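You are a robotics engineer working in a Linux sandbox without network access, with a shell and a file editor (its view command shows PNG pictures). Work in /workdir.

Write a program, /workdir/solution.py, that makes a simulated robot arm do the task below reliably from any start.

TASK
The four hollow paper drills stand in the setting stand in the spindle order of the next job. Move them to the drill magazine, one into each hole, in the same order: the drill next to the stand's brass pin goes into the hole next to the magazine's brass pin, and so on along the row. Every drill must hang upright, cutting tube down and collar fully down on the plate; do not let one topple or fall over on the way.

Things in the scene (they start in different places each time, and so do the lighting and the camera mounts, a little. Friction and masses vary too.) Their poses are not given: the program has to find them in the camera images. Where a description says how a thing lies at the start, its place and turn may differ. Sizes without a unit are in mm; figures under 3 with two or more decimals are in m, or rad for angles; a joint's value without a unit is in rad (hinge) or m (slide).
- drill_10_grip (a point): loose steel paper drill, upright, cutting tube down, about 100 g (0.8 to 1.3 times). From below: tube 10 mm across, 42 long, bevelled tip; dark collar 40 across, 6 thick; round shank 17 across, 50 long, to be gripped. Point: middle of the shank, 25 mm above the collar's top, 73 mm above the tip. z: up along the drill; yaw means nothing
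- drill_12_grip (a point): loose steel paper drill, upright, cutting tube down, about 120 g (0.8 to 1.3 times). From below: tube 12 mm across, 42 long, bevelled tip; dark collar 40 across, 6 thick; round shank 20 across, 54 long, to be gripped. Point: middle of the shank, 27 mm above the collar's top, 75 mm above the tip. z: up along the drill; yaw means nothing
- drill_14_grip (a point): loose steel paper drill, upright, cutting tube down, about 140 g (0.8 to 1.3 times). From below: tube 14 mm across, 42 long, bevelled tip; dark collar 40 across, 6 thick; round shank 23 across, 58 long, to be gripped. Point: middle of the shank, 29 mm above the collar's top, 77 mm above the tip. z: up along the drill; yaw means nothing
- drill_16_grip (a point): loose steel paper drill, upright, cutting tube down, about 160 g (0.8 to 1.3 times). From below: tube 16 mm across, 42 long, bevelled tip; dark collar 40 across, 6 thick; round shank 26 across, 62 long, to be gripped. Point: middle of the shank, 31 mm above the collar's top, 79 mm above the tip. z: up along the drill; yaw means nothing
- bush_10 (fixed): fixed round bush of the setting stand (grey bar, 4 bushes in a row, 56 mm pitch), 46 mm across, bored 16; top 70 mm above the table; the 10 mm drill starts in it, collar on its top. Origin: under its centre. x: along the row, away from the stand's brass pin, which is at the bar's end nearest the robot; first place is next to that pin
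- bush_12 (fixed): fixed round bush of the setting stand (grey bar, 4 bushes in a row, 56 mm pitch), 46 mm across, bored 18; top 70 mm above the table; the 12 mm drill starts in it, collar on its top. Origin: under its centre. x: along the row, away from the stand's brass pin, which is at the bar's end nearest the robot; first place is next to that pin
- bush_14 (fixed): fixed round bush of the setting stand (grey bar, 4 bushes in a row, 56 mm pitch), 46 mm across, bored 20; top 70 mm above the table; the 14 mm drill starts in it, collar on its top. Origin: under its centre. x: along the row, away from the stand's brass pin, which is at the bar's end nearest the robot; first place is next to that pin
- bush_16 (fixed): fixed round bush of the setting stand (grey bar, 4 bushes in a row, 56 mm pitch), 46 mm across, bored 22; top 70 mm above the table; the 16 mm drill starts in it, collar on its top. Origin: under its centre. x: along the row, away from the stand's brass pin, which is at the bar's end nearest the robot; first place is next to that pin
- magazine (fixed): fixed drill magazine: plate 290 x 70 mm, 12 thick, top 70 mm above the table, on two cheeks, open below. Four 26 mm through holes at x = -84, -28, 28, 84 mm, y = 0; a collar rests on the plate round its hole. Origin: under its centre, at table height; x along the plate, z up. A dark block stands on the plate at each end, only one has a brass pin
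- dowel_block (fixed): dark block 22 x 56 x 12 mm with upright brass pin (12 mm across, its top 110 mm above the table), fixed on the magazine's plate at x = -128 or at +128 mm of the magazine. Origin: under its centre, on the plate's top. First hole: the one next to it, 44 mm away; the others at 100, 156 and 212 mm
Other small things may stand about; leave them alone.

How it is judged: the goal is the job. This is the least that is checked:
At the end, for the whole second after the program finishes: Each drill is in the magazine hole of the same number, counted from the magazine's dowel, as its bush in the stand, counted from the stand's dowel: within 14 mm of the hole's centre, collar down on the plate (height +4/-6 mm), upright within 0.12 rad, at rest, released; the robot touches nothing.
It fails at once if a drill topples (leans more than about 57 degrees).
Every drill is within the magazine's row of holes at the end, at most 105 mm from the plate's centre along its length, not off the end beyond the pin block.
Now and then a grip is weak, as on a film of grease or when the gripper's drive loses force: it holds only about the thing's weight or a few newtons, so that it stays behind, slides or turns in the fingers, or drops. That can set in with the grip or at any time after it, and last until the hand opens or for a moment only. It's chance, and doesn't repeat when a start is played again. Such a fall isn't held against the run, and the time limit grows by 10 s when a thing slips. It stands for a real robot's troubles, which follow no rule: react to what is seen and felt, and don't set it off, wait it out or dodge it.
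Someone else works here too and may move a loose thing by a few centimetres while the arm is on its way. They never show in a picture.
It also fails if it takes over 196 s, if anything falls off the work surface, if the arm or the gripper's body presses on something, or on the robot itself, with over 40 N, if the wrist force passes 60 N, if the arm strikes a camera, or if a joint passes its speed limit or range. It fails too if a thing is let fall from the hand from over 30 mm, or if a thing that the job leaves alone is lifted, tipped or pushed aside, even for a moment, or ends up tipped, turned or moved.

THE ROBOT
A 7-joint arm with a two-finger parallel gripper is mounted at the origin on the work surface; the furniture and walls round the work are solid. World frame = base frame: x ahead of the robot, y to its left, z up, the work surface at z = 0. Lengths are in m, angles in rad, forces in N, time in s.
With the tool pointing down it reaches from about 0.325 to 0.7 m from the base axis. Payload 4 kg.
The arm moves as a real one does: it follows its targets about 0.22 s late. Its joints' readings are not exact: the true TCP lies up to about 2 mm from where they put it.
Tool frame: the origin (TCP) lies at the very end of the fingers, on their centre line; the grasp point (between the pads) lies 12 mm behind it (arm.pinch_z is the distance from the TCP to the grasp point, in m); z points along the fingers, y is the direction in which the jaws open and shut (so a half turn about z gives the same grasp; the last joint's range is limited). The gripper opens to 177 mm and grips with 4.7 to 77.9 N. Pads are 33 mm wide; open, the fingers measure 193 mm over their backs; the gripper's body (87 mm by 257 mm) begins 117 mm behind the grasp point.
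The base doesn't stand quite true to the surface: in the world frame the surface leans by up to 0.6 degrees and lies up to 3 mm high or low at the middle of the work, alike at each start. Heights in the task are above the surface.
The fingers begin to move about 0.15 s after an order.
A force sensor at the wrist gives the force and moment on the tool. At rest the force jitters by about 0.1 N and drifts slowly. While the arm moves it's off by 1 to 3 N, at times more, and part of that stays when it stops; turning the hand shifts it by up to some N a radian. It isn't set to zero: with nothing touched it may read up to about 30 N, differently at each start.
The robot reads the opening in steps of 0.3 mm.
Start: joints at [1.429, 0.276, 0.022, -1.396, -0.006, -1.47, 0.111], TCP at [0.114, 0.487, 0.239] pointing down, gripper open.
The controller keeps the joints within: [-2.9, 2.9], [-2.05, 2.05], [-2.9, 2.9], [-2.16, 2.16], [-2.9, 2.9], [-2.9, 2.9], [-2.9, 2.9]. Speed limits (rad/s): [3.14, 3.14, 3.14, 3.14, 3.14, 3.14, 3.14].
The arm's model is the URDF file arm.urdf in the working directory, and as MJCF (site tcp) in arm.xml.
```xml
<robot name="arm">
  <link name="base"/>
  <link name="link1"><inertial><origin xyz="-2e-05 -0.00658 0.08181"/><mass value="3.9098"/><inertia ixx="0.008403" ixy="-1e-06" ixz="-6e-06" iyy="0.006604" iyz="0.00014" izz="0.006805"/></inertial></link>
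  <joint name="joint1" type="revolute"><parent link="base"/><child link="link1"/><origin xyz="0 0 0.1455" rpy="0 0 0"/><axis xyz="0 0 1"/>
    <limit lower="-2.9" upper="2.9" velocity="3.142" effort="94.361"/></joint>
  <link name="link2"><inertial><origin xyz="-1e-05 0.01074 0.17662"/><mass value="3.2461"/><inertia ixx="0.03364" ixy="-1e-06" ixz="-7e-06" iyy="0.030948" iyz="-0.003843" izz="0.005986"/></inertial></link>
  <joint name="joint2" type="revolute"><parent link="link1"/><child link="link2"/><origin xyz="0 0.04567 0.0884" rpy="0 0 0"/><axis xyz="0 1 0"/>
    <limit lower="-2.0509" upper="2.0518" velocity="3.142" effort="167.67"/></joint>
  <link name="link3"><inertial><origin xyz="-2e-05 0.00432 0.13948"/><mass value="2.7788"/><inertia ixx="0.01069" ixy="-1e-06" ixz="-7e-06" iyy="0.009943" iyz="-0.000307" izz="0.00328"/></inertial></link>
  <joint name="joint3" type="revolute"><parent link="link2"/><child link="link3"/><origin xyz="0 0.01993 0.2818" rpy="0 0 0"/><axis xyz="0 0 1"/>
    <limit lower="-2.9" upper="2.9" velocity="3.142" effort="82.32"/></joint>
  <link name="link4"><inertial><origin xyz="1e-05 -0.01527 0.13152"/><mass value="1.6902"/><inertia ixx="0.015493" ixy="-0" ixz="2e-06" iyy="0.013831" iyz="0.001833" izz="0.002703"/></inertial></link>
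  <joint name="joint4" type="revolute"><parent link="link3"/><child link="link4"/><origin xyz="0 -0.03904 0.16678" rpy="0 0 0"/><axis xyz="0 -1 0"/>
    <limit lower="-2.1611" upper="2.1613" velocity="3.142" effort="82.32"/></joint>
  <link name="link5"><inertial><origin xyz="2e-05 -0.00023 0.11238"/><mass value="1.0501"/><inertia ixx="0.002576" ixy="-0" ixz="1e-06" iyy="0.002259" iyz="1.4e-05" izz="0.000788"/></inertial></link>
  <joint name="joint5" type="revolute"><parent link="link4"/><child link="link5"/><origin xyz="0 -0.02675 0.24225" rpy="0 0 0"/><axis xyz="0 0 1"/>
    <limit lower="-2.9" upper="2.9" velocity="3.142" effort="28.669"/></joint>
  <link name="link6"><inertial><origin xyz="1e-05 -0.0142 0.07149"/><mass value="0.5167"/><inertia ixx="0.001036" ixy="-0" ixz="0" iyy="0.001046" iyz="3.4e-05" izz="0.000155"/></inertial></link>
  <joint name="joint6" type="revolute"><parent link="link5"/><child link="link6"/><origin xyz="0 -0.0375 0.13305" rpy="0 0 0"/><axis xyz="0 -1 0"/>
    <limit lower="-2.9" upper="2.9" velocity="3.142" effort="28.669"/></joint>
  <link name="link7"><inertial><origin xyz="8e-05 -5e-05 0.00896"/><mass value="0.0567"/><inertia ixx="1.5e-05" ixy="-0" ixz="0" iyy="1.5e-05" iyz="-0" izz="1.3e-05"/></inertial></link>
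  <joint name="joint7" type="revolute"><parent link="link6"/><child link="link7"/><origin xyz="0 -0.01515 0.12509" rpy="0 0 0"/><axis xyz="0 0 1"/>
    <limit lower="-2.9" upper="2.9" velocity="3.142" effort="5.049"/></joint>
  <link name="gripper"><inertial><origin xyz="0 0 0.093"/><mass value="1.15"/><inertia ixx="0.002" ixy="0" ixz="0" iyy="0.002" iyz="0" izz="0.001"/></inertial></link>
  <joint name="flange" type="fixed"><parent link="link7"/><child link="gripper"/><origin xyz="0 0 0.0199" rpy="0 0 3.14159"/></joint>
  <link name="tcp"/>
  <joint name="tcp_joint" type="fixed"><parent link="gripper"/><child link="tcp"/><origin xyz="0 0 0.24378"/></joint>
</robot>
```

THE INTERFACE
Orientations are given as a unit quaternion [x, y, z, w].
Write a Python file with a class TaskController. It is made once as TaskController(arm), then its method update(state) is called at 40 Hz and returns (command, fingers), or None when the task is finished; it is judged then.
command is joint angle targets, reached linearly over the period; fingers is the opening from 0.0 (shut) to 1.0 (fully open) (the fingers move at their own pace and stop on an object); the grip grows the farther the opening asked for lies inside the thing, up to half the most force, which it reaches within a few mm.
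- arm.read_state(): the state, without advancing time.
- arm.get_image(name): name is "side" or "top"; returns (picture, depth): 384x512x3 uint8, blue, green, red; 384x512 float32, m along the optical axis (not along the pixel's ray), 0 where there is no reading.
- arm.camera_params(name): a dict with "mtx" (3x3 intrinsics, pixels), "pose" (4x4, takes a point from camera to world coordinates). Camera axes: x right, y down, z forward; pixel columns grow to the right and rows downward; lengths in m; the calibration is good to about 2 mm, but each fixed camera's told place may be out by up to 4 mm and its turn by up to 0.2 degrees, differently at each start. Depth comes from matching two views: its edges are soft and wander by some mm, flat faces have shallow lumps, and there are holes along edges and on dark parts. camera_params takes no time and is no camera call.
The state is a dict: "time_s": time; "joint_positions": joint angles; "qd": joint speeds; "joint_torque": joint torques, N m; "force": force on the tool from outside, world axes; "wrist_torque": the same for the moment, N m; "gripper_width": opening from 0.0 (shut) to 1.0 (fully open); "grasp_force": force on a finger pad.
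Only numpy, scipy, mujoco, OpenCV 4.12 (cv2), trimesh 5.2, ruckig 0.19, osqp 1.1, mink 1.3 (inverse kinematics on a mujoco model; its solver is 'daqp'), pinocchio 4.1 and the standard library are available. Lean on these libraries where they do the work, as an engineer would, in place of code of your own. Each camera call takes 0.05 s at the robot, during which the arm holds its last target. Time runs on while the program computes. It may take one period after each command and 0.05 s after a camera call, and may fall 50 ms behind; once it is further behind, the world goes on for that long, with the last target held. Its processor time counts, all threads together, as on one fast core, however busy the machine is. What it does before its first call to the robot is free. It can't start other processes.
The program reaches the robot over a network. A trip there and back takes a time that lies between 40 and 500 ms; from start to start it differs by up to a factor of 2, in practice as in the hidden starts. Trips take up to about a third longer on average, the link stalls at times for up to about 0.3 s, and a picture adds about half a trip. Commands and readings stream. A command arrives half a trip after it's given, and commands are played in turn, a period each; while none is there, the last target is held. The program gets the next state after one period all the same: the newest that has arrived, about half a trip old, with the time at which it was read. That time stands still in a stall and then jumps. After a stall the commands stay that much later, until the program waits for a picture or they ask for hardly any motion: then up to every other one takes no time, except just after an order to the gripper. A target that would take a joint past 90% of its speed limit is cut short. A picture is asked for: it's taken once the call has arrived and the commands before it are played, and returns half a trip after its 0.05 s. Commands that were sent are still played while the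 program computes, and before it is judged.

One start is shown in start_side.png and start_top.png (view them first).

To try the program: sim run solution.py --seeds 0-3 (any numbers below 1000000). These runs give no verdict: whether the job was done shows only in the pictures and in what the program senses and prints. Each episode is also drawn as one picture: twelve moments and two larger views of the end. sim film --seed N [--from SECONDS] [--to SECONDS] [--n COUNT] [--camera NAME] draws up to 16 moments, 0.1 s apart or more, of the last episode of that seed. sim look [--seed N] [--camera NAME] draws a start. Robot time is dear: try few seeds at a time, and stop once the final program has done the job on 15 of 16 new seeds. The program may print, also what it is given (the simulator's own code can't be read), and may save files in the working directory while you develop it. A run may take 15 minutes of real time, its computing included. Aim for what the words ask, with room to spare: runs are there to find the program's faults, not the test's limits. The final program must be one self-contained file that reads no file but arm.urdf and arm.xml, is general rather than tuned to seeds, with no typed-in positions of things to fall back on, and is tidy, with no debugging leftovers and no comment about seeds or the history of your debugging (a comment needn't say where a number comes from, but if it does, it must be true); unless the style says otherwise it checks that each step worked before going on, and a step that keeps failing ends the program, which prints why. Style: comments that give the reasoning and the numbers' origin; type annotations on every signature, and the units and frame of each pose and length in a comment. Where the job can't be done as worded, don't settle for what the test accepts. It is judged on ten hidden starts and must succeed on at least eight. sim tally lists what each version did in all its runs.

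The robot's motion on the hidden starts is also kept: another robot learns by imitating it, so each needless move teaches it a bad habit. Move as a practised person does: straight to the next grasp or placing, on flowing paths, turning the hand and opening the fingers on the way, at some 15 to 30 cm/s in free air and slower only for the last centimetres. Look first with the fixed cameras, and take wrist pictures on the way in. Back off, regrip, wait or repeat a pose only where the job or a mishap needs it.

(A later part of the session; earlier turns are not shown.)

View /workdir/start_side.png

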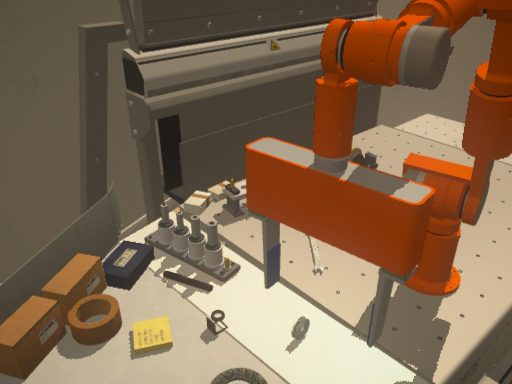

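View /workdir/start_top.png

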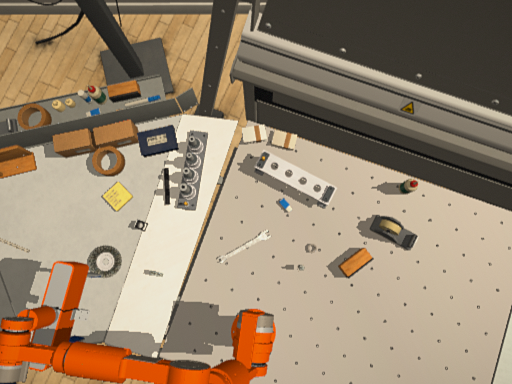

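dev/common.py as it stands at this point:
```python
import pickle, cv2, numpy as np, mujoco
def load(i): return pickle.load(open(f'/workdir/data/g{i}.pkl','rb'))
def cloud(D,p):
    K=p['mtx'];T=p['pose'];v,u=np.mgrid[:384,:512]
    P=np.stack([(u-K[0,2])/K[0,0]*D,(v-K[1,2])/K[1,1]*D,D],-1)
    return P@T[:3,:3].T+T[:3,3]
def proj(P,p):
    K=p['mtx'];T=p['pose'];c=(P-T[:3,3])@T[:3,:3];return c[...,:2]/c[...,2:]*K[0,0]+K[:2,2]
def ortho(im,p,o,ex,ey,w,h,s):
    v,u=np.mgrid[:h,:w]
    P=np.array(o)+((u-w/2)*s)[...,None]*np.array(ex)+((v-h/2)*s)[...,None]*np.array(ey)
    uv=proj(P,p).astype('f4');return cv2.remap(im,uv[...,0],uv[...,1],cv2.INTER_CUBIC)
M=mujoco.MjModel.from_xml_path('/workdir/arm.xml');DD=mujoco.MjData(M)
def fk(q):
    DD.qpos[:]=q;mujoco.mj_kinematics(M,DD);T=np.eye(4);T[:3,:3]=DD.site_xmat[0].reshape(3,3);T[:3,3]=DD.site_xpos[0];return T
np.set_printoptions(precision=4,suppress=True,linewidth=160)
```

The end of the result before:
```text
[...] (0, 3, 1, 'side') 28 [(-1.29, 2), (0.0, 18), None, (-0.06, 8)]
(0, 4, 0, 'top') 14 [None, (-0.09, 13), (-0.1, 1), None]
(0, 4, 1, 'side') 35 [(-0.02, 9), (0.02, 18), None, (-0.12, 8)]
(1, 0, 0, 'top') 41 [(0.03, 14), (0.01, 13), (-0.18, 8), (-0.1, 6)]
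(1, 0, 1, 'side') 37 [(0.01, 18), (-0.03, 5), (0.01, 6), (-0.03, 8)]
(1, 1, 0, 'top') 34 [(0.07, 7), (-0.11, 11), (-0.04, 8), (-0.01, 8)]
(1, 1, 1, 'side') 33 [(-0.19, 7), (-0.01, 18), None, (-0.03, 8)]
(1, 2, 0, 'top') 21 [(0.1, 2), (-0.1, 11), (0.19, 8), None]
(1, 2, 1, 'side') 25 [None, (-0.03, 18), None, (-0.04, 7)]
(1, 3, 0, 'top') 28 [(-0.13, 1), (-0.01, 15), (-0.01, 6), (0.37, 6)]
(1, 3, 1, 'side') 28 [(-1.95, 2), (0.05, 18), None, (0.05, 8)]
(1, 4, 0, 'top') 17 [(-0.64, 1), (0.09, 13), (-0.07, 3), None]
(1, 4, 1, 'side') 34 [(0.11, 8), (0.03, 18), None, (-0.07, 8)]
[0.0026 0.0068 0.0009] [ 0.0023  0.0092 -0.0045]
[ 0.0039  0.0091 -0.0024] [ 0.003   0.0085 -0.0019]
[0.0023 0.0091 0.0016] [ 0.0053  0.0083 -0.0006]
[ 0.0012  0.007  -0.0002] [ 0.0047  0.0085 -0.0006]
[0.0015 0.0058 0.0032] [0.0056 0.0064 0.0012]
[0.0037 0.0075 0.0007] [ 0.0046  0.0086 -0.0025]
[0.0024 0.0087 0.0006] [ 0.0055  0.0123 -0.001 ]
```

```bash
cd /workdir; cat > dev/p1.py <<'E'
"""Move four paper drills from the setting stand to the magazine, keeping their order.

Units are m, rad, N and s. Points and poses are in the world frame unless a comment
names another one; a "height" is measured from the work surface.
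"""
from __future__ import annotations

from collections import deque
from collections.abc import Callable, Generator
from dataclasses import dataclass
from typing import Any

import cv2
import mink
import mujoco
import numpy as np
import ruckig
from scipy import ndimage
from scipy.optimize import least_squares
from scipy.spatial.transform import Rotation

Array = np.ndarray

# Sizes from the task description, m.
SHANK_DIAMETERS = np.array([0.017, 0.020, 0.023, 0.026])
SHANK_LENGTHS = np.array([0.050, 0.054, 0.058, 0.062])
TUBE_DIAMETERS = np.array([0.010, 0.012, 0.014, 0.016])
TUBE_LENGTH = 0.042
COLLAR_RADIUS, COLLAR_THICKNESS = 0.020, 0.006
SEAT_HEIGHT = 0.070  # top of the bushes and of the plate alike
ROW = np.array([-0.084, -0.028, 0.028, 0.084])  # x of the seats, fixture frame
BUSH_RADIUS, HOLE_RADIUS = 0.023, 0.013
PLATE_HALF = (0.145, 0.035)
BLOCK_X, BLOCK_HALF, BLOCK_TOP, PIN_TOP = 0.128, (0.011, 0.028), 0.082, 0.110
DRILL_TOPS = SEAT_HEIGHT + COLLAR_THICKNESS + SHANK_LENGTHS  # heights when seated

# The grey lid of the gripper's body, m, tool frame: half sizes and z. Fitted to
# pictures of the hand in five poses.
LID_HALF, LID_Z = (0.0228, 0.1247), -0.243
CAMERAS = ("top", "side")
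UP = np.array([0.0, 0.0, 1.0])


class JobFailed(Exception):
    """The job cannot go on; the message says why."""


def transform(pose: Array, points: Array) -> Array:
    """Take points (m) from the frame of a 4x4 pose to the frame the pose is given in."""
    return np.asarray(points) @ pose[:3, :3].T + pose[:3, 3]


def unit(vectors: Array) -> Array:
    return vectors / np.linalg.norm(vectors, axis=-1, keepdims=True)


def circle(count: int) -> Array:
    """Evenly spread unit vectors in the xy plane."""
    angles = np.arange(count) * 2 * np.pi / count
    return np.c_[np.cos(angles), np.sin(angles), np.zeros(count)]


def sample(image: Array, pixels: Array) -> Array:
    """Read a one-channel image at fractional (column, row) positions."""
    return ndimage.map_coordinates(image, [pixels[..., 1], pixels[..., 0]], order=1, mode="nearest")


# ---------------------------------------------------------------------------- seeing


@dataclass
class Camera:
    mtx: Array  # intrinsics, pixels
    pose: Array  # camera to world, m

    def project(self, points: Array) -> Array:
        """World points (m) to (column, row)."""
        local = (points - self.pose[:3, 3]) @ self.pose[:3, :3]
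        return local[..., :2] / local[..., 2:] * np.diag(self.mtx)[:2] + self.mtx[:2, 2]

    def unproject(self, pixels: Array, depth: Array) -> Array:
        """(column, row) and depth along the optical axis (m) to world points (m)."""
        xy = (pixels - self.mtx[:2, 2]) / np.diag(self.mtx)[:2] * depth[..., None]
        return transform(self.pose, np.concatenate([xy, depth[..., None]], axis=-1))


class View:
    """One picture, with the camera as it is told."""

    def __init__(self, arm: Any, name: str) -> None:
        picture, self.depth = arm.get_image(name)  # depth: m along the optical axis
        params = arm.camera_params(name)
        self.index = CAMERAS.index(name)
        self.told = Camera(np.array(params["mtx"]), np.array(params["pose"]))
        self.colour = picture.astype(np.float32)
        self.grey = self.colour.mean(axis=2)

    def readings(self, step: int = 1) -> tuple[Array, Array]:
        """(column, row) and depth (m) of every step-th pixel that has a depth."""
        rows, columns = np.array(np.nonzero(self.depth[::step, ::step])) * step
        return np.c_[columns, rows].astype(float), self.depth[rows, columns].astype(float)


def find_fixture(points: Array, relief: Callable[[Array, Array], Array], half: tuple[float, float]) -> tuple[Array, float]:
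    """Match a fixture's relief with the depth points (m, world), at every place and turn.

    relief gives heights (m) over x, y (m, fixture frame), out to the half sizes.
    Returns (x, y, yaw) (m, rad, world) and the match's correlation.
    """
    cell, count = 0.004, 421  # about a pixel of the top camera; 0.84 m each way from the base
    middle = count // 2
    cells = np.round(points[:, :2] / cell).astype(int) + middle
    inside = ((cells >= 0) & (cells < count)).all(axis=1)
    heights = np.zeros((count, count), np.float32)
    np.maximum.at(heights, (cells[inside, 1], cells[inside, 0]), np.minimum(points[inside, 2], 0.15))
    heights = cv2.GaussianBlur(heights, (0, 0), 1)
    nx, ny = round(half[0] / cell), round(half[1] / cell)
    y, x = np.mgrid[-ny:ny + 1, -nx:nx + 1] * cell
    template = cv2.GaussianBlur(relief(x, y).astype(np.float32), (0, 0), 1)
    y, x = np.mgrid[ny - middle:middle - ny + 1, nx - middle:middle - nx + 1] * cell
    in_reach = ((np.hypot(x, y) > 0.3) & (np.hypot(x, y) < 0.72)).astype(np.uint8)
    best, place = -1.0, np.zeros(3)
    for degrees in range(-90, 90, 3):
        turn = cv2.getRotationMatrix2D((middle, middle), degrees, 1)
        match = cv2.matchTemplate(cv2.warpAffine(heights, turn, (count, count)), template, cv2.TM_SQDIFF)
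        error, _, (column, row), _ = cv2.minMaxLoc(match, in_reach)
        score = 1 - error / float((template ** 2).sum())
        if score > best:
            best = score
            place = np.r_[turn[:, :2].T @ [x[row, column], y[row, column]], np.radians(degrees)]
    return place, best


def seat_distance(x: Array, y: Array) -> Array:
    """Distance (m) from x, y (m, fixture frame) to the nearest of the four seats."""
    return np.hypot(x[..., None] - ROW, y[..., None]).min(axis=-1)


def stand_relief(x: Array, y: Array) -> Array:
    """Heights (m) of the full stand over x, y (m, stand frame)."""
    distance = seat_distance(x, y)
    return np.select([distance < SHANK_DIAMETERS.mean() / 2, distance < BUSH_RADIUS], [DRILL_TOPS.mean(), SEAT_HEIGHT])


def magazine_relief(x: Array, y: Array) -> Array:
    """Heights (m) of the empty magazine over x, y (m, magazine frame)."""
    return SEAT_HEIGHT * ((abs(x) < PLATE_HALF[0]) & (abs(y) < PLATE_HALF[1]) & (seat_distance(x, y) > HOLE_RADIUS))


def lid_outline() -> tuple[Array, Array]:
    """Points (m, tool frame) on the lid's straight edges, and normals from grey to orange."""
    along = np.arange(0.044, 0.11, 0.008)  # clear of the wrist and of the round corners
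    rows = [(s * LID_HALF[0], y, LID_Z, s, 0, 0) for s in (-1, 1) for y in np.r_[along, -along]]
    rows += [(x, s * LID_HALF[1], LID_Z, 0, s, 0) for s in (-1, 1) for x in np.linspace(-0.014, 0.014, 8)]
    return np.array(rows)[:, :3], np.array(rows)[:, 3:]


def magazine_outline(eye: Array) -> tuple[Array, Array]:
    """Points on the outlines of holes and blocks, and normals from bright to dark.

    The points and eye, the camera's place, are in m in the magazine frame.
    """
    rows = [(*([x, 0, SEAT_HEIGHT] + HOLE_RADIUS * out), *-out) for x in ROW for out in circle(16)]
    for centre in (-BLOCK_X, BLOCK_X):
        for s in (-1, 1):
            sides = [(centre + s * BLOCK_HALF[0], y, s, 0) for y in np.linspace(-0.022, 0.022, 8) if abs(y) > 0.012]
            sides += [(centre + x, s * BLOCK_HALF[1], 0, s) for x in (-0.005, 0, 0.005)]
            for x, y, nx, ny in sides:
                # A block's side is as dark as its top, so where it shows the outline is at its foot.
                shows = (eye[0] - x) * nx + (eye[1] - y) * ny > 0
                rows.append((x, y, SEAT_HEIGHT if shows else BLOCK_TOP, -nx, -ny, 0))
    return np.array(rows)[:, :3], np.array(rows)[:, 3:]


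def find_edges(view: View, camera: Camera, points: Array, normals: Array, search: float, orange: bool) -> tuple[Array, Array, Array]:
    """Find where brightness falls along each normal, within search pixels of each point.

    Points (m) and normals are level outlines in the world frame. With orange, only steps
    from grey to orange count; they are read in blue, which orange lacks in light and shade.
    Returns which were found, their (column, row) and their unit normals in the picture.
    """
    pixels = camera.project(points)
    tangent = unit(camera.project(points + 0.001 * np.cross(UP, normals)) - pixels)
    across = np.c_[-tangent[:, 1], tangent[:, 0]]
    steps = np.arange(-search - 1, search + 1.05, 0.1)
    span = 20  # steps: an edge is spread over two pixels
    lines = pixels[:, None] + steps[:, None] * across[:, None]
    level = sample(view.colour[..., 0] if orange else view.grey, lines)
    fall = level[:, :-span] - level[:, span:]
    if orange:
        share = level / (sample(view.colour[..., 2], lines) + 1)
        fall *= (share[:, :-span] > 0.5) & (share[:, span:] < 0.25)
    offsets = np.zeros(len(points))
    for i, start in enumerate(fall.argmax(axis=1)):
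        ramp = -np.minimum.accumulate(level[i, start:start + span + 1])
        offsets[i] = np.interp((ramp[0] + ramp[-1]) / 2, ramp, steps[start:start + span + 1])
    found = fall.max(axis=1) > 20  # grey levels; the pictures' noise is about 1
    return found, (pixels + offsets[:, None] * across)[found], across[found]


def find_bore(view: View, camera: Camera, top: Array, search: float) -> tuple[Array, float]:
    """Find a drill's dark bore in its bright end face within search pixels of top (m, world).

    Returns its (column, row) and its contrast, from 0 to 1.
    """
    centre = camera.project(top)
    # A ring of 7 mm radius lies on the end face of all four shanks, one of 2 mm in the bore.
    face, bore = (camera.project(top + radius * circle(12)) - centre for radius in (0.007, 0.002))
    for reach, step, coarse in ((search, 0.25, True), (0.5, 0.05, False)):
        shifts = np.arange(-reach, reach + step / 2, step)
        grid = centre + np.stack(np.meshgrid(shifts, shifts), axis=-1).reshape(-1, 1, 2)
        ring, dark = sample(view.grey, grid + face), sample(view.grey, grid + bore).mean(axis=1)
        # Only a bore is bright all round; the ring's mean then centres it without bias.
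        bright = np.sort(ring, axis=1)[:, :4].mean(axis=1) if coarse else ring.mean(axis=1)
        best = np.argmax(bright - dark)
        centre = grid[best, 0]
        if coarse:
            contrast = float(1 - dark[best] / (bright[best] + 1))
    return centre, contrast


class Scene:
    """Cameras, work surface, stand and magazine, estimated together from the first look.

    The widest tube has 5 mm of play in its hole, and a camera as told can be further out
    than that. The lid of the hand, whose pose the joints give, ties both cameras to the
    robot; the drills' bores and the surface tie them to each other.
    """

    # Layout of the estimate. Per camera: shift (m), turn (rad), both world, and depth scale error.
    # Surface: z = a x + b y + c (m). Fixtures: x, y (m), yaw (rad). Drills' top heights (m).
    SURFACE, STAND, MAGAZINE, TOPS = slice(14, 17), slice(17, 20), slice(20, 23), slice(23, 27)

    def __init__(self, views: list[View], hand: Array) -> None:
        """hand is the TCP's 4x4 pose (m, world) in the views."""
        points = views[0].told.unproject(*views[0].readings())
        stand, stand_score = find_fixture(points, stand_relief, (0.124, 0.036))
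        magazine, magazine_score = find_fixture(points, magazine_relief, (0.160, 0.048))
        self.dbg = [stand_score, magazine_score]
        if min(stand_score, magazine_score) < 0.6:
            raise JobFailed("the full stand or the empty magazine is not to be seen")
        if stand[:2] @ [np.cos(stand[2]), np.sin(stand[2])] < 0:
            stand[2] += np.pi  # the stand's pin, and so its first seat, is at the end nearest the robot
        self.estimate = np.r_[np.zeros(17), stand, magazine, np.full(4, DRILL_TOPS.mean())]
        prior = self.estimate.copy()
        # Cameras and surface: about half of the stated bounds. Depth scale: as measured on the table.
        spread = np.r_[([0.002] * 3 + [0.0017] * 3 + [0.002]) * 2, [0.006] * 3, [0.01, 0.01, 0.1] * 2, [0.005] * 4]
        self._adjust(views, hand, 5.0, prior, spread)
        self._adjust(views, hand, 2.0, prior, spread)
        # Each size is there once, and a thicker drill is 4 mm taller.
        self.sizes = [int(rank) for rank in np.argsort(np.argsort(self.estimate[self.TOPS]))]
        self.dbg.append(self.estimate[self.TOPS].copy())
        prior[self.TOPS], spread[self.TOPS] = DRILL_TOPS[self.sizes], 0.0005
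        self._adjust(views, hand, 1.5, prior, spread)
        self._turn_magazine_to_pin(views[0])

    def camera(self, view: View, estimate: Array | None = None) -> Camera:
        """The view's camera with its mounting error taken out."""
        error = (self.estimate if estimate is None else estimate)[7 * view.index:]
        pose = view.told.pose.copy()
        pose[:3, 3] += error[:3]
        pose[:3, :3] = cv2.Rodrigues(error[3:6])[0] @ pose[:3, :3]
        return Camera(view.told.mtx, pose)

    def frame(self, fixture: slice, estimate: Array | None = None) -> Array:
        """A fixture's 4x4 pose (m, world): on the surface, x from its first seat to its last."""
        estimate = self.estimate if estimate is None else estimate
        (a, b, c), (x, y, yaw) = estimate[self.SURFACE], estimate[fixture]
        pose = np.eye(4)
        pose[:3, :3] = cv2.Rodrigues(np.array([b, -a, 0]))[0] @ cv2.Rodrigues(yaw * UP)[0]
        pose[:3, 3] = x, y, a * x + b * y + c
        return pose

    def seat(self, fixture: slice, number: int) -> Array:
        """Centre (m, world) of the rim of a bush or hole, counted from the brass pin."""
        return transform(self.frame(fixture), np.array([ROW[number], 0, SEAT_HEIGHT]))

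    def height(self, points: Array, estimate: Array | None = None) -> Array:
        """Heights (m) of world points (m)."""
        a, b, c = (self.estimate if estimate is None else estimate)[self.SURFACE]
        return points @ [-a, -b, 1] - c

    def _adjust(self, views: list[View], hand: Array, search: float, prior: Array, spread: Array) -> None:
        """Measure within search pixels of where things are expected, then fit the estimate."""
        misfits = [self._measure(view, hand, search) for view in views]

        def residuals(estimate: Array) -> Array:
            misfit = np.concatenate([f(estimate) for f in misfits])
            # Stray edges are weighed down; the prior is not.
            return np.r_[misfit / (1 + misfit ** 2) ** 0.3, (estimate - prior) / spread]

        self.estimate = least_squares(residuals, self.estimate, x_scale=spread, ftol=1e-4, max_nfev=20).x
        self.mis = [f(self.estimate, True) for f in misfits]

    def _measure(self, view: View, hand: Array, search: float) -> Callable[[Array], Array]:
        """Measure one view. Returns its misfit with an estimate, in standard deviations."""
        camera = self.camera(view)
        lid, normals = lid_outline()
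        lid = transform(hand, lid)
        found, lid_pixels, lid_across = find_edges(view, camera, lid, normals @ hand[:3, :3].T, search, True)
        lid = lid[found]

        frame = self.frame(self.MAGAZINE)
        rims, normals = magazine_outline(transform(np.linalg.inv(frame), camera.pose[:3, 3]))
        if CAMERAS[view.index] == "side":  # the hand hides the magazine from there at the start
            rims, normals = rims[:0], normals[:0]
        found, rim_pixels, rim_across = find_edges(view, camera, transform(frame, rims), normals @ frame[:3, :3].T, min(search, 3.0), False)
        rims = rims[found]

        def tops(estimate: Array) -> Array:
            return transform(self.frame(self.STAND, estimate), np.c_[ROW, np.zeros(4), estimate[self.TOPS]])

        bores = [find_bore(view, camera, top, search + 1) for top in tops(self.estimate)]
        seen = np.array([contrast > 0.25 for _, contrast in bores])
        bore_pixels = np.array([pixel for pixel, _ in bores])

        pixels, depth = view.readings(8)
        scale = 7 * view.index + 6
        points = camera.unproject(pixels, depth * (1 + self.estimate[scale]))
        between = (self.estimate[self.STAND][:2] + self.estimate[self.MAGAZINE][:2]) / 2
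        bare = (abs(self.height(points)) < 0.004 + 0.002 * search) & (np.linalg.norm(points[:, :2] - between, axis=1) < 0.55)
        pixels, depth = pixels[bare], depth[bare]

        def misfit(estimate: Array, parts=False) -> Array:
            eye = self.camera(view, estimate)
            rims_seen = eye.project(transform(self.frame(self.MAGAZINE, estimate), rims))
            # Edges scatter by about 0.2 pixels and depth by 3 mm; neighbours err alike, so they count for less.
            r = [((eye.project(lid) - lid_pixels) * lid_across).sum(axis=1) / 0.6,
                         ((rims_seen - rim_pixels) * rim_across).sum(axis=1) / 0.5,
                         (eye.project(tops(estimate)) - bore_pixels)[seen].ravel() / 0.25,
                         self.height(eye.unproject(pixels, depth * (1 + estimate[scale])), estimate) / 0.008]
            if parts: return r, [c for _, c in bores]
            return np.concatenate(r)

        return misfit

    def _turn_magazine_to_pin(self, view: View) -> None:
        """Turn the magazine's frame so that its first seat is the one by the brass pin."""
        blue, red = view.colour[..., 0], view.colour[..., 2]
        brass = (red - blue) / (red + blue + 20)
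        scores = []
        for x in (-BLOCK_X, BLOCK_X):
            pin = np.array([x, 0, PIN_TOP - 0.004]) + 0.003 * circle(8)
            scores.append(sample(brass, self.camera(view).project(transform(self.frame(self.MAGAZINE), pin))).mean())
        self.dbg.append(np.array(scores))
        if abs(scores[0] - scores[1]) < 0.15:
            raise JobFailed("the magazine's brass pin is not to be seen")
        if scores[1] > scores[0]:
            self.estimate[self.MAGAZINE][2] += np.pi
E
cd dev; cat > t1.py <<'E'
from common import *
import p1 as S, time
class A:
    def __init__(s,d): s.d=d
    def get_image(s,n): return s.d[n][0]
    def camera_params(s,n): return s.d[n+'_p']
if __name__=='__main__':
  runs=[pickle.load(open(f'../data/c{i}.pkl','rb'))[0] for i in range(3)]+[[load(i)] for i in range(4)]
  for run in runs:
    d=run[0];vs=[S.View(A(d),n) for n in S.CAMERAS];t=time.process_time();s=S.Scene(vs,fk(d['state']['joint_positions']))
    print('\n',round(time.process_time()-t,2),s.dbg,s.sizes);print((s.estimate[:17]*1000).round(1),s.estimate[17:23])
    for r,c in s.mis: print([(len(x),round(float(np.median(abs(x))),2)) for x in r if len(x)],(r[2]*.25).round(2),np.round(c,2))
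    for d in run[1:]:
        T=fk(d['state']['joint_positions']);AA=[];b=[]
        for n in S.CAMERAS:
            v=S.View(A(d),n);cam=s.camera(v);P,N=S.lid_outline();P=S.transform(T,P);f,px,ac=S.find_edges(v,cam,P,N@T[:3,:3].T,2,True);P=P[f]
            b+=list(((px-cam.project(P))*ac).sum(1));AA+=list(np.array([((cam.project(P+e*.001)-cam.project(P))*ac).sum(1) for e in np.eye(3)]).T)
        print('  hand seen - fk mm',T[:3,3],S.least_squares(lambda x:np.array(AA)@x-b,np.zeros(3),loss='cauchy',f_scale=.3).x.round(1))
E
python t1.py
```

```text

 2.8 [0.8658389579385339, 0.9477154442532015, array([0.1377, 0.13  , 0.1344, 0.1264]), array([0.5388, 0.0258], dtype=float32)] [3, 1, 2, 0]
[-3.4 -0.8 -0.3 -0.4  1.5  1.4  1.4 -0.9  0.3  2.5 -2.8 -2.1 -3.1 -1.9  1.9  6.6 -4. ] [ 0.4491  0.3033 -0.0963  0.5586 -0.2452  1.4845]
[(41, 0.37), (92, 0.22), (8, 0.16), (563, 0.34)] [-0.04  0.   -0.01 -0.19 -0.08 -0.03  0.03 -0.17] [0.69 0.5  0.61 0.26]
[(49, 0.37), (8, 0.18), (476, 0.2)] [ 0.03 -0.04  0.05 -0.02  0.02  0.1   0.09  0.05] [0.58 0.53 0.53 0.35]
  hand seen - fk mm [0.4201 0.2997 0.19  ] [-0.6 -0.1 -0.4]
  hand seen - fk mm [0.62   0.2002 0.19  ] [-0.9  1.3 -0.1]
  hand seen - fk mm [ 0.5001 -0.15    0.17  ] [-0.7  1.3 -0.2]
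  hand seen - fk mm [0.4    0.0503 0.13  ] [-1.1  0.4 -1. ]

 2.23 [0.8584672245970908, 0.9415650008870191, array([0.1247, 0.1367, 0.1287, 0.1331]), array([0.5431, 0.017 ], dtype=float32)] [0, 3, 1, 2]
[ 0.5  0.6 -0.6 -0.2  0.8 -1.8 -0.9  0.6 -1.  -1.8 -0.2 -1.6 -0.8  1.3  4.2  7.  -4.1] [ 0.4709  0.2552 -0.3511  0.5175 -0.1779 -1.4748]
[(41, 0.37), (90, 0.27), (8, 0.18), (604, 0.31)] [ 0.06 -0.03 -0.11  0.07  0.01  0.12  0.   -0.01] [0.32 0.69 0.52 0.63]
[(41, 0.23), (8, 0.21), (512, 0.18)] [ 0.02 -0.09 -0.12 -0.01 -0.05 -0.06  0.07  0.04] [0.35 0.71 0.55 0.56]
  hand seen - fk mm [0.4201 0.2998 0.19  ] [-0.3  0.1  0.3]
  hand seen - fk mm [0.6199 0.2004 0.1899] [-0.5  1.7  1.3]
  hand seen - fk mm [ 0.5  -0.15  0.17] [-0.1  1.2  0.9]
  hand seen - fk mm [0.4    0.0502 0.13  ] [-0.3  0.9 -0. ]

 2.81 [0.853379990154169, 0.9524689860817885, array([0.1288, 0.1367, 0.1287, 0.1325]), array([0.0784, 0.589 ], dtype=float32)] [1, 3, 0, 2]
[ 0.1  0.9 -0.9 -0.3  0.  -0.9  1.5  0.3  3.4 -3.8  1.3 -2.  -0.8  0.4  3.1  5.7 -2.6] [ 0.5058  0.2533 -0.1015  0.5357 -0.1175  1.5519]
[(38, 0.27), (91, 0.41), (8, 0.38), (552, 0.32)] [-0.04  0.12 -0.06  0.11  0.11 -0.08 -0.02 -0.12] [0.52 0.7  0.3  0.64]
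[(47, 0.24), (6, 0.11), (501, 0.2)] [ 0.03 -0.02  0.01  0.   -0.03 -0.04] [0.5  0.53 0.23 0.47]
  hand seen - fk mm [0.4201 0.3    0.19  ] [-1.5 -0.9  0. ]
  hand seen - fk mm [0.6201 0.1999 0.19  ] [-1.3  0.4  1. ]
  hand seen - fk mm [ 0.5    -0.1501  0.17  ] [-1.9 -0.   0.6]
  hand seen - fk mm [0.4    0.0501 0.13  ] [-2.  -0.4 -0.2]

 2.43 [0.8566175198769841, 0.9525160001458562, array([0.1364, 0.1324, 0.1243, 0.128 ]), array([0.5635, 0.0369], dtype=float32)] [3, 2, 0, 1]
[-1.9 -0.3 -1.3 -0.2  1.5  0.1  0.8  0.4 -0.3  1.5 -2.5 -3.1 -1.7  1.6  2.9  5.3 -3.3] [ 0.4339  0.2588 -0.4432  0.5124 -0.2478  1.2708]
[(43, 0.27), (92, 0.34), (8, 0.14), (621, 0.33)] [-0.    0.02 -0.03 -0.09  0.04  0.11 -0.11 -0.01] [0.73 0.64 0.31 0.49]
[(46, 0.3), (8, 0.19), (488, 0.18)] [-0.05  0.03  0.15 -0.   -0.05 -0.09 -0.   -0.09] [0.67 0.68 0.44 0.53]

 3.22 [0.8637050926515507, 0.9366455270676048, array([0.1315, 0.1352, 0.132 , 0.1312]), array([0.0244, 0.5648], dtype=float32)] [1, 3, 2, 0]
[ 0.3  1.7 -0.8  1.1  0.2 -1.4  1.7  0.5 -0.6 -2.8  0.4 -0.7 -0.8  1.2  3.5  2.1 -1.2] [ 0.5789  0.1992 -0.1854  0.5696 -0.1693  4.6478]
[(42, 0.22), (86, 0.37), (6, 0.25), (506, 0.34)] [-0.01 -0.03 -0.3   0.01  0.09  0.5 ] [0.42 0.61 0.24 0.63]
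[(48, 0.2), (6, 0.52), (373, 0.2)] [ 0.12 -0.14 -0.28 -0.1   0.    2.36] [0.5  0.6  0.16 0.53]

 2.46 [0.8754659187890008, 0.952882689360154, array([0.1264, 0.1345, 0.1305, 0.1381]), array([0.6209, 0.049 ], dtype=float32)] [0, 2, 1, 3]
[ 1.  -1.1 -0.5 -1.9 -0.3 -1.4  1.5 -0.   1.9 -1.1  0.5 -1.7 -1.1 -1.2  2.   6.4 -3. ] [ 0.5177  0.2521 -0.0237  0.4665 -0.1329 -1.498 ]
[(41, 0.31), (92, 0.32), (8, 0.15), (606, 0.34)] [ 0.06  0.04 -0.04 -0.1   0.01  0.   -0.01  0.03] [0.27 0.66 0.57 0.76]
[(50, 0.21), (8, 0.11), (529, 0.2)] [-0.05 -0.03  0.01  0.07  0.06  0.02 -0.   -0.03] [0.41 0.65 0.55 0.59]

 2.46 [0.8394870093953557, 0.9551447930746133, array([0.1361, 0.1241, 0.1284, 0.1316]), array([0.6079, 0.0165], dtype=float32)] [3, 0, 1, 2]
[-1.6 -0.  -2.  -0.4  1.   0.4  1.  -1.2 -1.9  0.6 -2.2 -0.8 -2.6  1.5  4.1  7.  -3.6] [ 0.5311  0.2087 -0.4071  0.4493 -0.1264  1.4795]
[(39, 0.34), (92, 0.17), (6, 0.16), (591, 0.34)] [ 0.01 -0.03 -0.14 -0.04 -0.04  0.07] [0.65 0.22 0.48 0.59]
[(52, 0.16), (8, 0.21), (510, 0.2)] [ 0.04 -0.02 -0.   -0.06 -0.09  0.04  0.14 -0.16] [0.67 0.41 0.46 0.53]
```

```bash
cd /workdir/dev; python - <<'E'
s=open('p1.py').read()
def rep(a,b,new):
    global s
    i=s.index(a);j=s.index(b,i);s=s[:i]+new+s[j:]
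s=s.replace("from dataclasses import dataclass\n","from dataclasses import dataclass\nfrom itertools import permutations\n")
rep('    return ndimage.map_coordinates','\n\n\n# ---','''    table = pixels.reshape(len(pixels), -1, 2).astype(np.float32)
    return cv2.remap(image, table, None, cv2.INTER_LINEAR, borderMode=cv2.BORDER_REPLICATE).reshape(pixels.shape[:-1])''')
rep('def find_bore','class Scene','''def pixel_grid(reach: float, step: float) -> Array:
    """A square grid of (column, row) shifts out to reach pixels."""
    shifts = np.arange(-reach, reach + step / 2, step)
    return np.stack(np.meshgrid(shifts, shifts), axis=-1).reshape(-1, 2)


def bore_levels(view: View, camera: Camera, top: Array, pixels: Array) -> tuple[Array, Array]:
    """Grey levels on a ring round each pixel and at it, for a drill's end near top (m, world).

    A drill's upper end is a dark bore in a bright face. A ring of 6.5 mm radius lies on
    that face in all four sizes.
    """
    ring = camera.project(top + 0.0065 * circle(8)) - camera.project(top)
    return sample(view.grey, pixels[..., None, :] + ring), sample(view.grey, pixels)


def bore_contrast(view: View, camera: Camera, top: Array, pixels: Array) -> Array:
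    """How much darker (up to 1) each pixel is than the darkest part of its ring; top in m, world."""
    ring, centre = bore_levels(view, camera, top, pixels)
    return 1 - centre / (np.sort(ring, axis=-1)[..., :3].mean(axis=-1) + 1)


def find_bore(view: View, camera: Camera, top: Array, guess: Array, search: float) -> Array | None:
    """(column, row) of the bore within search pixels of guess, or None; top in m, world."""
    pixels = guess + pixel_grid(search, 0.25)
    contrast = bore_contrast(view, camera, top, pixels)
    if contrast.max() < 0.2:  # the thinnest drill shows about 0.3
        return None
    pixels = pixels[contrast.argmax()] + pixel_grid(0.5, 0.05)
    # Read on a small ring, the dark spot's centre does not snap to the nearest whole pixel.
    spot = sample(view.grey, pixels[:, None] + 0.6 * circle(8)[:, :2])
    return pixels[np.argmax(bore_levels(view, camera, top, pixels)[0].mean(axis=1) - spot.mean(axis=1))]


''')
rep('    # Surface: z = a x','\n\n    def __init__','''    # Surface: z = a x + b y + c (m). Fixtures: x, y (m), yaw (rad).
    SURFACE, STAND, MAGAZINE = slice(14, 17), slice(17, 20), slice(20, 23)''')
rep('        self.estimate = np.r_[np.zeros(17)','        self._turn_magazine_to_pin(views','''        self.estimate = np.r_[np.zeros(17), stand, magazine]
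        prior = self.estimate.copy()
        self.sizes, bores = self._match_drills(views)  # sizes: index into the size tables, per seat
        for search in (5.0, 2.0, 1.5):
            self._adjust([self._measure(view, hand, bores[view.index], search) for view in views], prior)
''')
rep('    def _adjust','        def residuals','''    def _match_drills(self, views: list[View]) -> tuple[list[int], list[list[Array | None]]]:
        """Find the order of the sizes, and each bore's (column, row) in each view.

        Each size is there once and the next thicker is 4 mm taller. Trying every order on
        the whole row at once keeps a faint or hidden bore from being taken for something else.
        """
        orders, shifts = np.array(list(permutations(range(4)))), pixel_grid(6, 0.5)
        local = np.array([[(x, 0, top) for top in DRILL_TOPS] for x in ROW])
        trials = []
        for turn in np.radians(np.arange(-5, 5.1, 0.5)):
            tops = transform(self.frame(self.STAND), local @ cv2.Rodrigues(turn * UP)[0].T)
            total, guesses = np.zeros(len(orders)), []
            for view in views:
                pixels = view.told.project(tops)
                contrast = bore_contrast(view, view.told, tops[1, 1], pixels[:, :, None] + shifts).clip(0)
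                score = contrast[np.arange(4), orders].sum(axis=1)  # per order and shift
                total += score.max(axis=1)
                guesses.append(pixels[np.arange(4), orders] + shifts[score.argmax(axis=1), None])
            best = total.argmax()
            trials.append((total[best], orders[best], [guess[best] for guess in guesses]))
        _, order, guesses = max(trials, key=lambda trial: trial[0])
        bores = [[find_bore(view, view.told, tops[1, 1], guess, 1.0) for guess in guesses[view.index]] for view in views]
        if sum(bore is not None for bore in bores[0]) < 3:
            raise JobFailed("the drills are not to be seen in the stand")
        return order.tolist(), bores

    def _adjust(self, misfits: list[Callable[[Array], Array]], prior: Array) -> None:
        """Fit the estimate to the views' measurements."""
        # Cameras and surface: about half of the stated bounds. Depth scale: as seen on the table.
        spread = np.r_[([0.002] * 3 + [0.0017] * 3 + [0.002]) * 2, [0.006] * 3, [0.02, 0.02, 0.1] * 2]

''')
s=s.replace("hand: Array, search: float) -> Callable","hand: Array, bores: list[Array | None], search: float) -> Callable")
s=s.replace('"""Measure one view. Returns its misfit with an estimate, in standard deviations."""','''"""Measure one view within search pixels of the estimate; hand is the TCP's pose (m, world).

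        Returns the view's misfit with any estimate, in standard deviations.
        """''')
rep('        def tops(estimate','        pixels, depth = view.readings(8)','''        seen = [number for number, bore in enumerate(bores) if bore is not None]
        tops = np.c_[ROW, np.zeros(4), DRILL_TOPS[self.sizes]][seen]
        bore_pixels = np.reshape([bores[number] for number in seen], (-1, 2))

''')
s=s.replace("(eye.project(tops(estimate)) - bore_pixels)[seen].ravel()","(eye.project(transform(self.frame(self.STAND, estimate), tops)) - bore_pixels).ravel()").replace("return r, [c for _, c in bores]","return r, seen")
s=s.replace("cell, count = 0.004, 421  # about a pixel of the top camera; 0.84","cell, count = 0.006, 281  # as fine as the depth's soft edges allow; 0.84").replace("(0, 0), 1)","(0, 0), 0.7)").replace("range(-90, 90, 3)","range(-90, 90, 4)")
open('p1.py','w').write(s)
E
sed -i 's/^import p1 as S, time/import p1 as S, time; cv2.setNumThreads(1)/' t1.py; OMP_NUM_THREADS=1 python t1.py
cat > p2.py <<'E'


# ---------------------------------------------------------------------------- moving

PERIOD = 0.025  # s
FULL_OPENING = 0.177  # m
Steps = Generator[None, None, Any]  # yields once per period, after setting the targets

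TIP_GAP = 0.020  # m from the fingertips down to the collar
GRIP_FORCE = 14.0
FINGER_PLAY = 0.007  # m between pad and shank on the way in
ARC = 0.035


def tool_rotation(pose: Array) -> Array:
    """Rotation (tool to world) of a pose: x, y, z (m), yaw and pitch about the jaws' axis (rad)."""
    return Rotation.from_euler("ZYX", [pose[3], pose[4], np.pi]).as_matrix()


def ramp(distance: float, speed: float, acceleration: float, start_speed: float = 0.0, end_speed: float = 0.0) -> Array:
    """Jerk-limited progress from 0 to distance (m), one value per period."""
    request, motion = ruckig.InputParameter(1), ruckig.Trajectory(1)
    request.current_position, request.current_velocity = [0.0], [start_speed]
    request.target_position, request.target_velocity = [distance], [end_speed]
    request.max_velocity, request.max_acceleration, request.max_jerk = [speed], [acceleration], [6 * acceleration]
    ruckig.Ruckig(1).calculate(request, motion)
    times = np.linspace(0, motion.duration, max(2, int(np.ceil(motion.duration / PERIOD)) + 1))
    return np.array([motion.at_time(t)[0][0] for t in times])


def arch(start: Array, goal: Array, floor: float, slow_length: float, slow_speed: float) -> Array:
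    """Poses, one per period, that go up, across and down in one flowing move."""
    crest = max(floor + ARC, start[2], goal[2])
    length = max(np.linalg.norm((goal - start)[:2]), 0.25 * abs(goal - start)[3:].max(), 1e-4)
    up, across = ramp(crest - start[2], 0.22, 0.8), ramp(length, 0.29, 0.8)
    if slow_length:
        down = ramp(crest - goal[2] - slow_length, 0.22, 0.8, end_speed=slow_speed)
        down = np.r_[down, down[-1] + ramp(slow_length, slow_speed, 0.3, start_speed=slow_speed)[1:]]
    else:
        down = ramp(crest - goal[2], 0.22, 0.8)
    across_at = max(0, np.searchsorted(up, floor - start[2]) - np.searchsorted(across, 0.002))
    arrives = across_at + np.searchsorted(across, length - 0.002)
    down_at = max(len(up) - 1, arrives - np.searchsorted(down, crest - floor))
    ticks = np.arange(1, max(across_at + len(across), down_at + len(down)))
    poses = start + np.outer(across.take(ticks - across_at, mode="clip") / length, goal - start)
    poses[:, 2] = start[2] + up.take(ticks, mode="clip") - down.take(ticks - down_at, mode="clip")
    return poses


class Kinematics:
    def __init__(self) -> None:
        model = mujoco.MjModel.from_xml_path("arm.xml")
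        self.configuration = mink.Configuration(model)
        self.tool = mink.FrameTask("tcp", "site", position_cost=1.0, orientation_cost=0.5)
        self.posture = mink.PostureTask(model, cost=[0, 0, 0.01, 0, 0.01, 0, 0], gain=0.02)
        self.posture.set_target(np.zeros(7))
        self.limits = [mink.ConfigurationLimit(model)]

    def forward(self, joints: Array) -> Array:
        self.configuration.update(joints)
        return self.configuration.get_transform_frame_to_world("tcp", "site").as_matrix()

    def inverse(self, pose: Array, joints: Array) -> Array:
        self.configuration.update(joints)
        self.tool.set_target(mink.SE3.from_rotation_and_translation(mink.SO3.from_matrix(tool_rotation(pose)), pose[:3]))
        for _ in range(2):
            step = mink.solve_ik(self.configuration, [self.tool, self.posture], 1.0, "daqp", damping=1e-5, limits=self.limits)
            self.configuration.integrate_inplace(step, 1.0)
        return self.configuration.q


class TaskController:
    def __init__(self, arm: Any) -> None:
        cv2.setNumThreads(1)
        self.kinematics = Kinematics()
        self.arm = arm
        self.steps = self._job()

    def update(self, state):
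        self.state = state
        try:
            next(self.steps)
        except StopIteration:
            return None
        except JobFailed as failure:
            print(f"Stopped: {failure}.")
            return None
        return self.joints, self.opening / FULL_OPENING

    def hand(self): return self.kinematics.forward(self.state["joint_positions"])

    def _follow(self, poses, stop=None):
        for pose in poses:
            if stop and stop(): return False
            self.pose, self.joints = pose, self.kinematics.inverse(pose, self.joints)
            yield
        return True

    def _until(self, f, seconds):
        for _ in range(int(seconds/PERIOD)):
            if f(): return True
            yield
        return False

    def _job(self):
        self.joints = np.array(self.state["joint_positions"])
        hand = self.hand()
        self.pose = np.r_[hand[:3, 3], np.arctan2(hand[1, 0], hand[0, 0]), 0]
        sc = self.scene = Scene([View(self.arm, n) for n in CAMERAS], hand)
        print(sc.sizes, sc.estimate.round(4))
        yaw = -0.33
        for n in sorted(range(4), key=lambda n: sc.seat(sc.MAGAZINE, n)[1]):
            d = SHANK_DIAMETERS[sc.sizes[n]]
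            self.opening = d + 2 * FINGER_PLAY
            g = np.r_[sc.seat(sc.STAND, n) + UP * (COLLAR_THICKNESS + TIP_GAP), yaw, 0]
            self.tag='go'
            yield from self._follow(arch(self.pose, g, 0.150, 0.010, 0.06))
            self.tag='close'
            self.opening = d - 0.001
            yield from self._until(lambda: self.state["grasp_force"] > 4, 1.5)
            g = np.r_[sc.seat(sc.MAGAZINE, n) + UP * (COLLAR_THICKNESS + TIP_GAP - 0.001), yaw, 0]
            self.tag='carry'
            yield from self._follow(arch(self.pose, g, 0.19, 0.047, 0.03))
            self.tag='seat'
            yield from self._until(lambda: False, .8)
            self.tag='open'
            self.opening = d + 0.010
            yield from self._until(lambda: self.state["gripper_width"] * FULL_OPENING > d + 0.003, 1.5)
        self.tag='end'
        yield from self._follow(arch(self.pose, self.pose + [0, 0, 0.09, 0, 0], 0.14, 0, 0))
        yield from self._until(lambda: False, .3)
        [View(self.arm, n) for n in CAMERAS]
E
cat > wrap.py <<'E'


# ---- development logging
import pickle as _pk
_Base=TaskController
class _Arm:
    def __init__(s,a,o): s.a=a;s.o=o;s.pinch_z=a.pinch_z
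    def read_state(s): return s.a.read_state()
    def camera_params(s,n): return s.a.camera_params(n)
    def get_image(s,n):
        r=s.a.get_image(n);s.o.pics.append((n,r,s.a.camera_params(n),s.a.read_state(),len(s.o.log)));return r
class TaskController(_Base):
    def __init__(s,arm):
        s.log=[];s.pics=[];s.tag='';s.name=None;super().__init__(_Arm(arm,s))
    def dump(s):
        if s.name is None:
            s.name='r%06d'%(int(abs(s.pics[0][2]['pose'][0,3])*1e8)%10**6);print('log',s.name)
        with open(f'/workdir/data/{s.name}.pkl','wb') as f: _pk.dump((s.log,s.pics),f)
    def update(s,st):
        try: r=super().update(st)
        except Exception: s.dump();raise
        if r is None or len(s.log)%200==199: s.dump()
        if r is not None:
            g=s.steps;names=[]
            while g is not None and hasattr(g,'gi_code'): names.append(g.gi_code.co_name);g=g.gi_yieldfrom
            s.log.append((st,np.array(r[0]),r[1],s.tag+''.join(names[1:])))
        return r
E
cat p1.py p2.py wrap.py > try.py; cd ..; sim run dev/try.py --seeds 0-1
```

```text
seed 0: stopped at 0.90 s: the program stopped with an error, or used up its computing time (0.9 s)
  peaks (forces smoothed over 0.04 s; joint_speed as a share of its limit): {'wrist_N': 0.03, 'joint_speed': 0.0}
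  printed:
    Traceback (most recent call last):
      File "/workdir/dev/try.py", line 537, in update
        try: r=super().update(st)
               ~~~~~~~~~~~~~~^^^^
      File "/workdir/dev/try.py", line 467, in update
        next(self.steps)
        ~~~~^^^^^^^^^^^^
      File "/workdir/dev/try.py", line 494, in _job
        sc = self.scene = Scene([View(self.arm, n) for n in CAMERAS], hand)
                          ~~~~~^^^^^^^^^^^^^^^^^^^^^^^^^^^^^^^^^^^^^^^^^^^^
      File "/workdir/dev/try.py", line 263, in __init__
        self._adjust([self._measure(view, hand, bores[view.index], search) for view in views], prior)
                      ~~~~~~~~~~~~~^^^^^^^^^^^^^^^^^^^^^^^^^^^^^^^^^^^^^^^
      File "/workdir/dev/try.py", line 346, in _measure
        found, rim_pixels, rim_across = find_edges(view, camera, transform(frame, rims), normals @ frame[:3, :3].T, min(search, 3.0), False)
                                        ~~~~~~~~~~^^^^^^^^^^^^^^^^^^^^^^^^^^^^^^^^^^^^^^^^^^^^^^^^^^^^^^^^^^^^^^^^^^^^^^^^^^^^^^^^^^^^^^^^^^
      File "/workdir/dev/try.py", line 190, in find_edges
        level = sample(view.colour[..., 0] if orange else view.grey, lines)
      File "/workdir/dev/try.py", line 66, in sample
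        table = pixels.reshape(len(pixels), -1, 2).astype(np.float32)
                ~~~~~~~~~~~~~~^^^^^^^^^^^^^^^^^^^^
    ValueError: cannot reshape array of size 0 into shape (0,newaxis,2)
    log r147991
seed 1: stopped at 1.24 s: the program stopped with an error, or used up its computing time (1.24 s)
  peaks (forces smoothed over 0.04 s; joint_speed as a share of its limit): {'wrist_N': 0.03, 'joint_speed': 0.0}
  printed:
    Traceback (most recent call last):
      File "/workdir/dev/try.py", line 537, in update
        try: r=super().update(st)
               ~~~~~~~~~~~~~~^^^^
      File "/workdir/dev/try.py", line 467, in update
        next(self.steps)
        ~~~~^^^^^^^^^^^^
      File "/workdir/dev/try.py", line 494, in _job
        sc = self.scene = Scene([View(self.arm, n) for n in CAMERAS], hand)
                          ~~~~~^^^^^^^^^^^^^^^^^^^^^^^^^^^^^^^^^^^^^^^^^^^^
      File "/workdir/dev/try.py", line 263, in __init__
        self._adjust([self._measure(view, hand, bores[view.index], search) for view in views], prior)
                      ~~~~~~~~~~~~~^^^^^^^^^^^^^^^^^^^^^^^^^^^^^^^^^^^^^^^
      File "/workdir/dev/try.py", line 346, in _measure
        found, rim_pixels, rim_across = find_edges(view, camera, transform(frame, rims), normals @ frame[:3, :3].T, min(search, 3.0), False)
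                                        ~~~~~~~~~~^^^^^^^^^^^^^^^^^^^^^^^^^^^^^^^^^^^^^^^^^^^^^^^^^^^^^^^^^^^^^^^^^^^^^^^^^^^^^^^^^^^^^^^^^^
      File "/workdir/dev/try.py", line 190, in find_edges
        level = sample(view.colour[..., 0] if orange else view.grey, lines)
      File "/workdir/dev/try.py", line 66, in sample
        table = pixels.reshape(len(pixels), -1, 2).astype(np.float32)
                ~~~~~~~~~~~~~~^^^^^^^^^^^^^^^^^^^^
    ValueError: cannot reshape array of size 0 into shape (0,newaxis,2)
    log r373425
2 run
Traceback (most recent call last):
  File "/workdir/dev/t1.py", line 10, in <module>
    d=run[0];vs=[S.View(A(d),n) for n in S.CAMERAS];t=time.process_time();s=S.Scene(vs,fk(d['state']['joint_positions']))
                                                                            ~~~~~~~^^^^^^^^^^^^^^^^^^^^^^^^^^^^^^^^^^^^^^
  File "/workdir/dev/p1.py", line 263, in __init__
    self._adjust([self._measure(view, hand, bores[view.index], search) for view in views], prior)
                  ~~~~~~~~~~~~~^^^^^^^^^^^^^^^^^^^^^^^^^^^^^^^^^^^^^^^
  File "/workdir/dev/p1.py", line 346, in _measure
    found, rim_pixels, rim_across = find_edges(view, camera, transform(frame, rims), normals @ frame[:3, :3].T, min(search, 3.0), False)
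                                    ~~~~~~~~~~^^^^^^^^^^^^^^^^^^^^^^^^^^^^^^^^^^^^^^^^^^^^^^^^^^^^^^^^^^^^^^^^^^^^^^^^^^^^^^^^^^^^^^^^^^
  File "/workdir/dev/p1.py", line 190, in find_edges
    level = sample(view.colour[..., 0] if orange else view.grey, lines)
  File "/workdir/dev/p1.py", line 66, in sample
    table = pixels.reshape(len(pixels), -1, 2).astype(np.float32)
            ~~~~~~~~~~~~~~^^^^^^^^^^^^^^^^^^^^
ValueError: cannot reshape array of size 0 into shape (0,newaxis,2)
```

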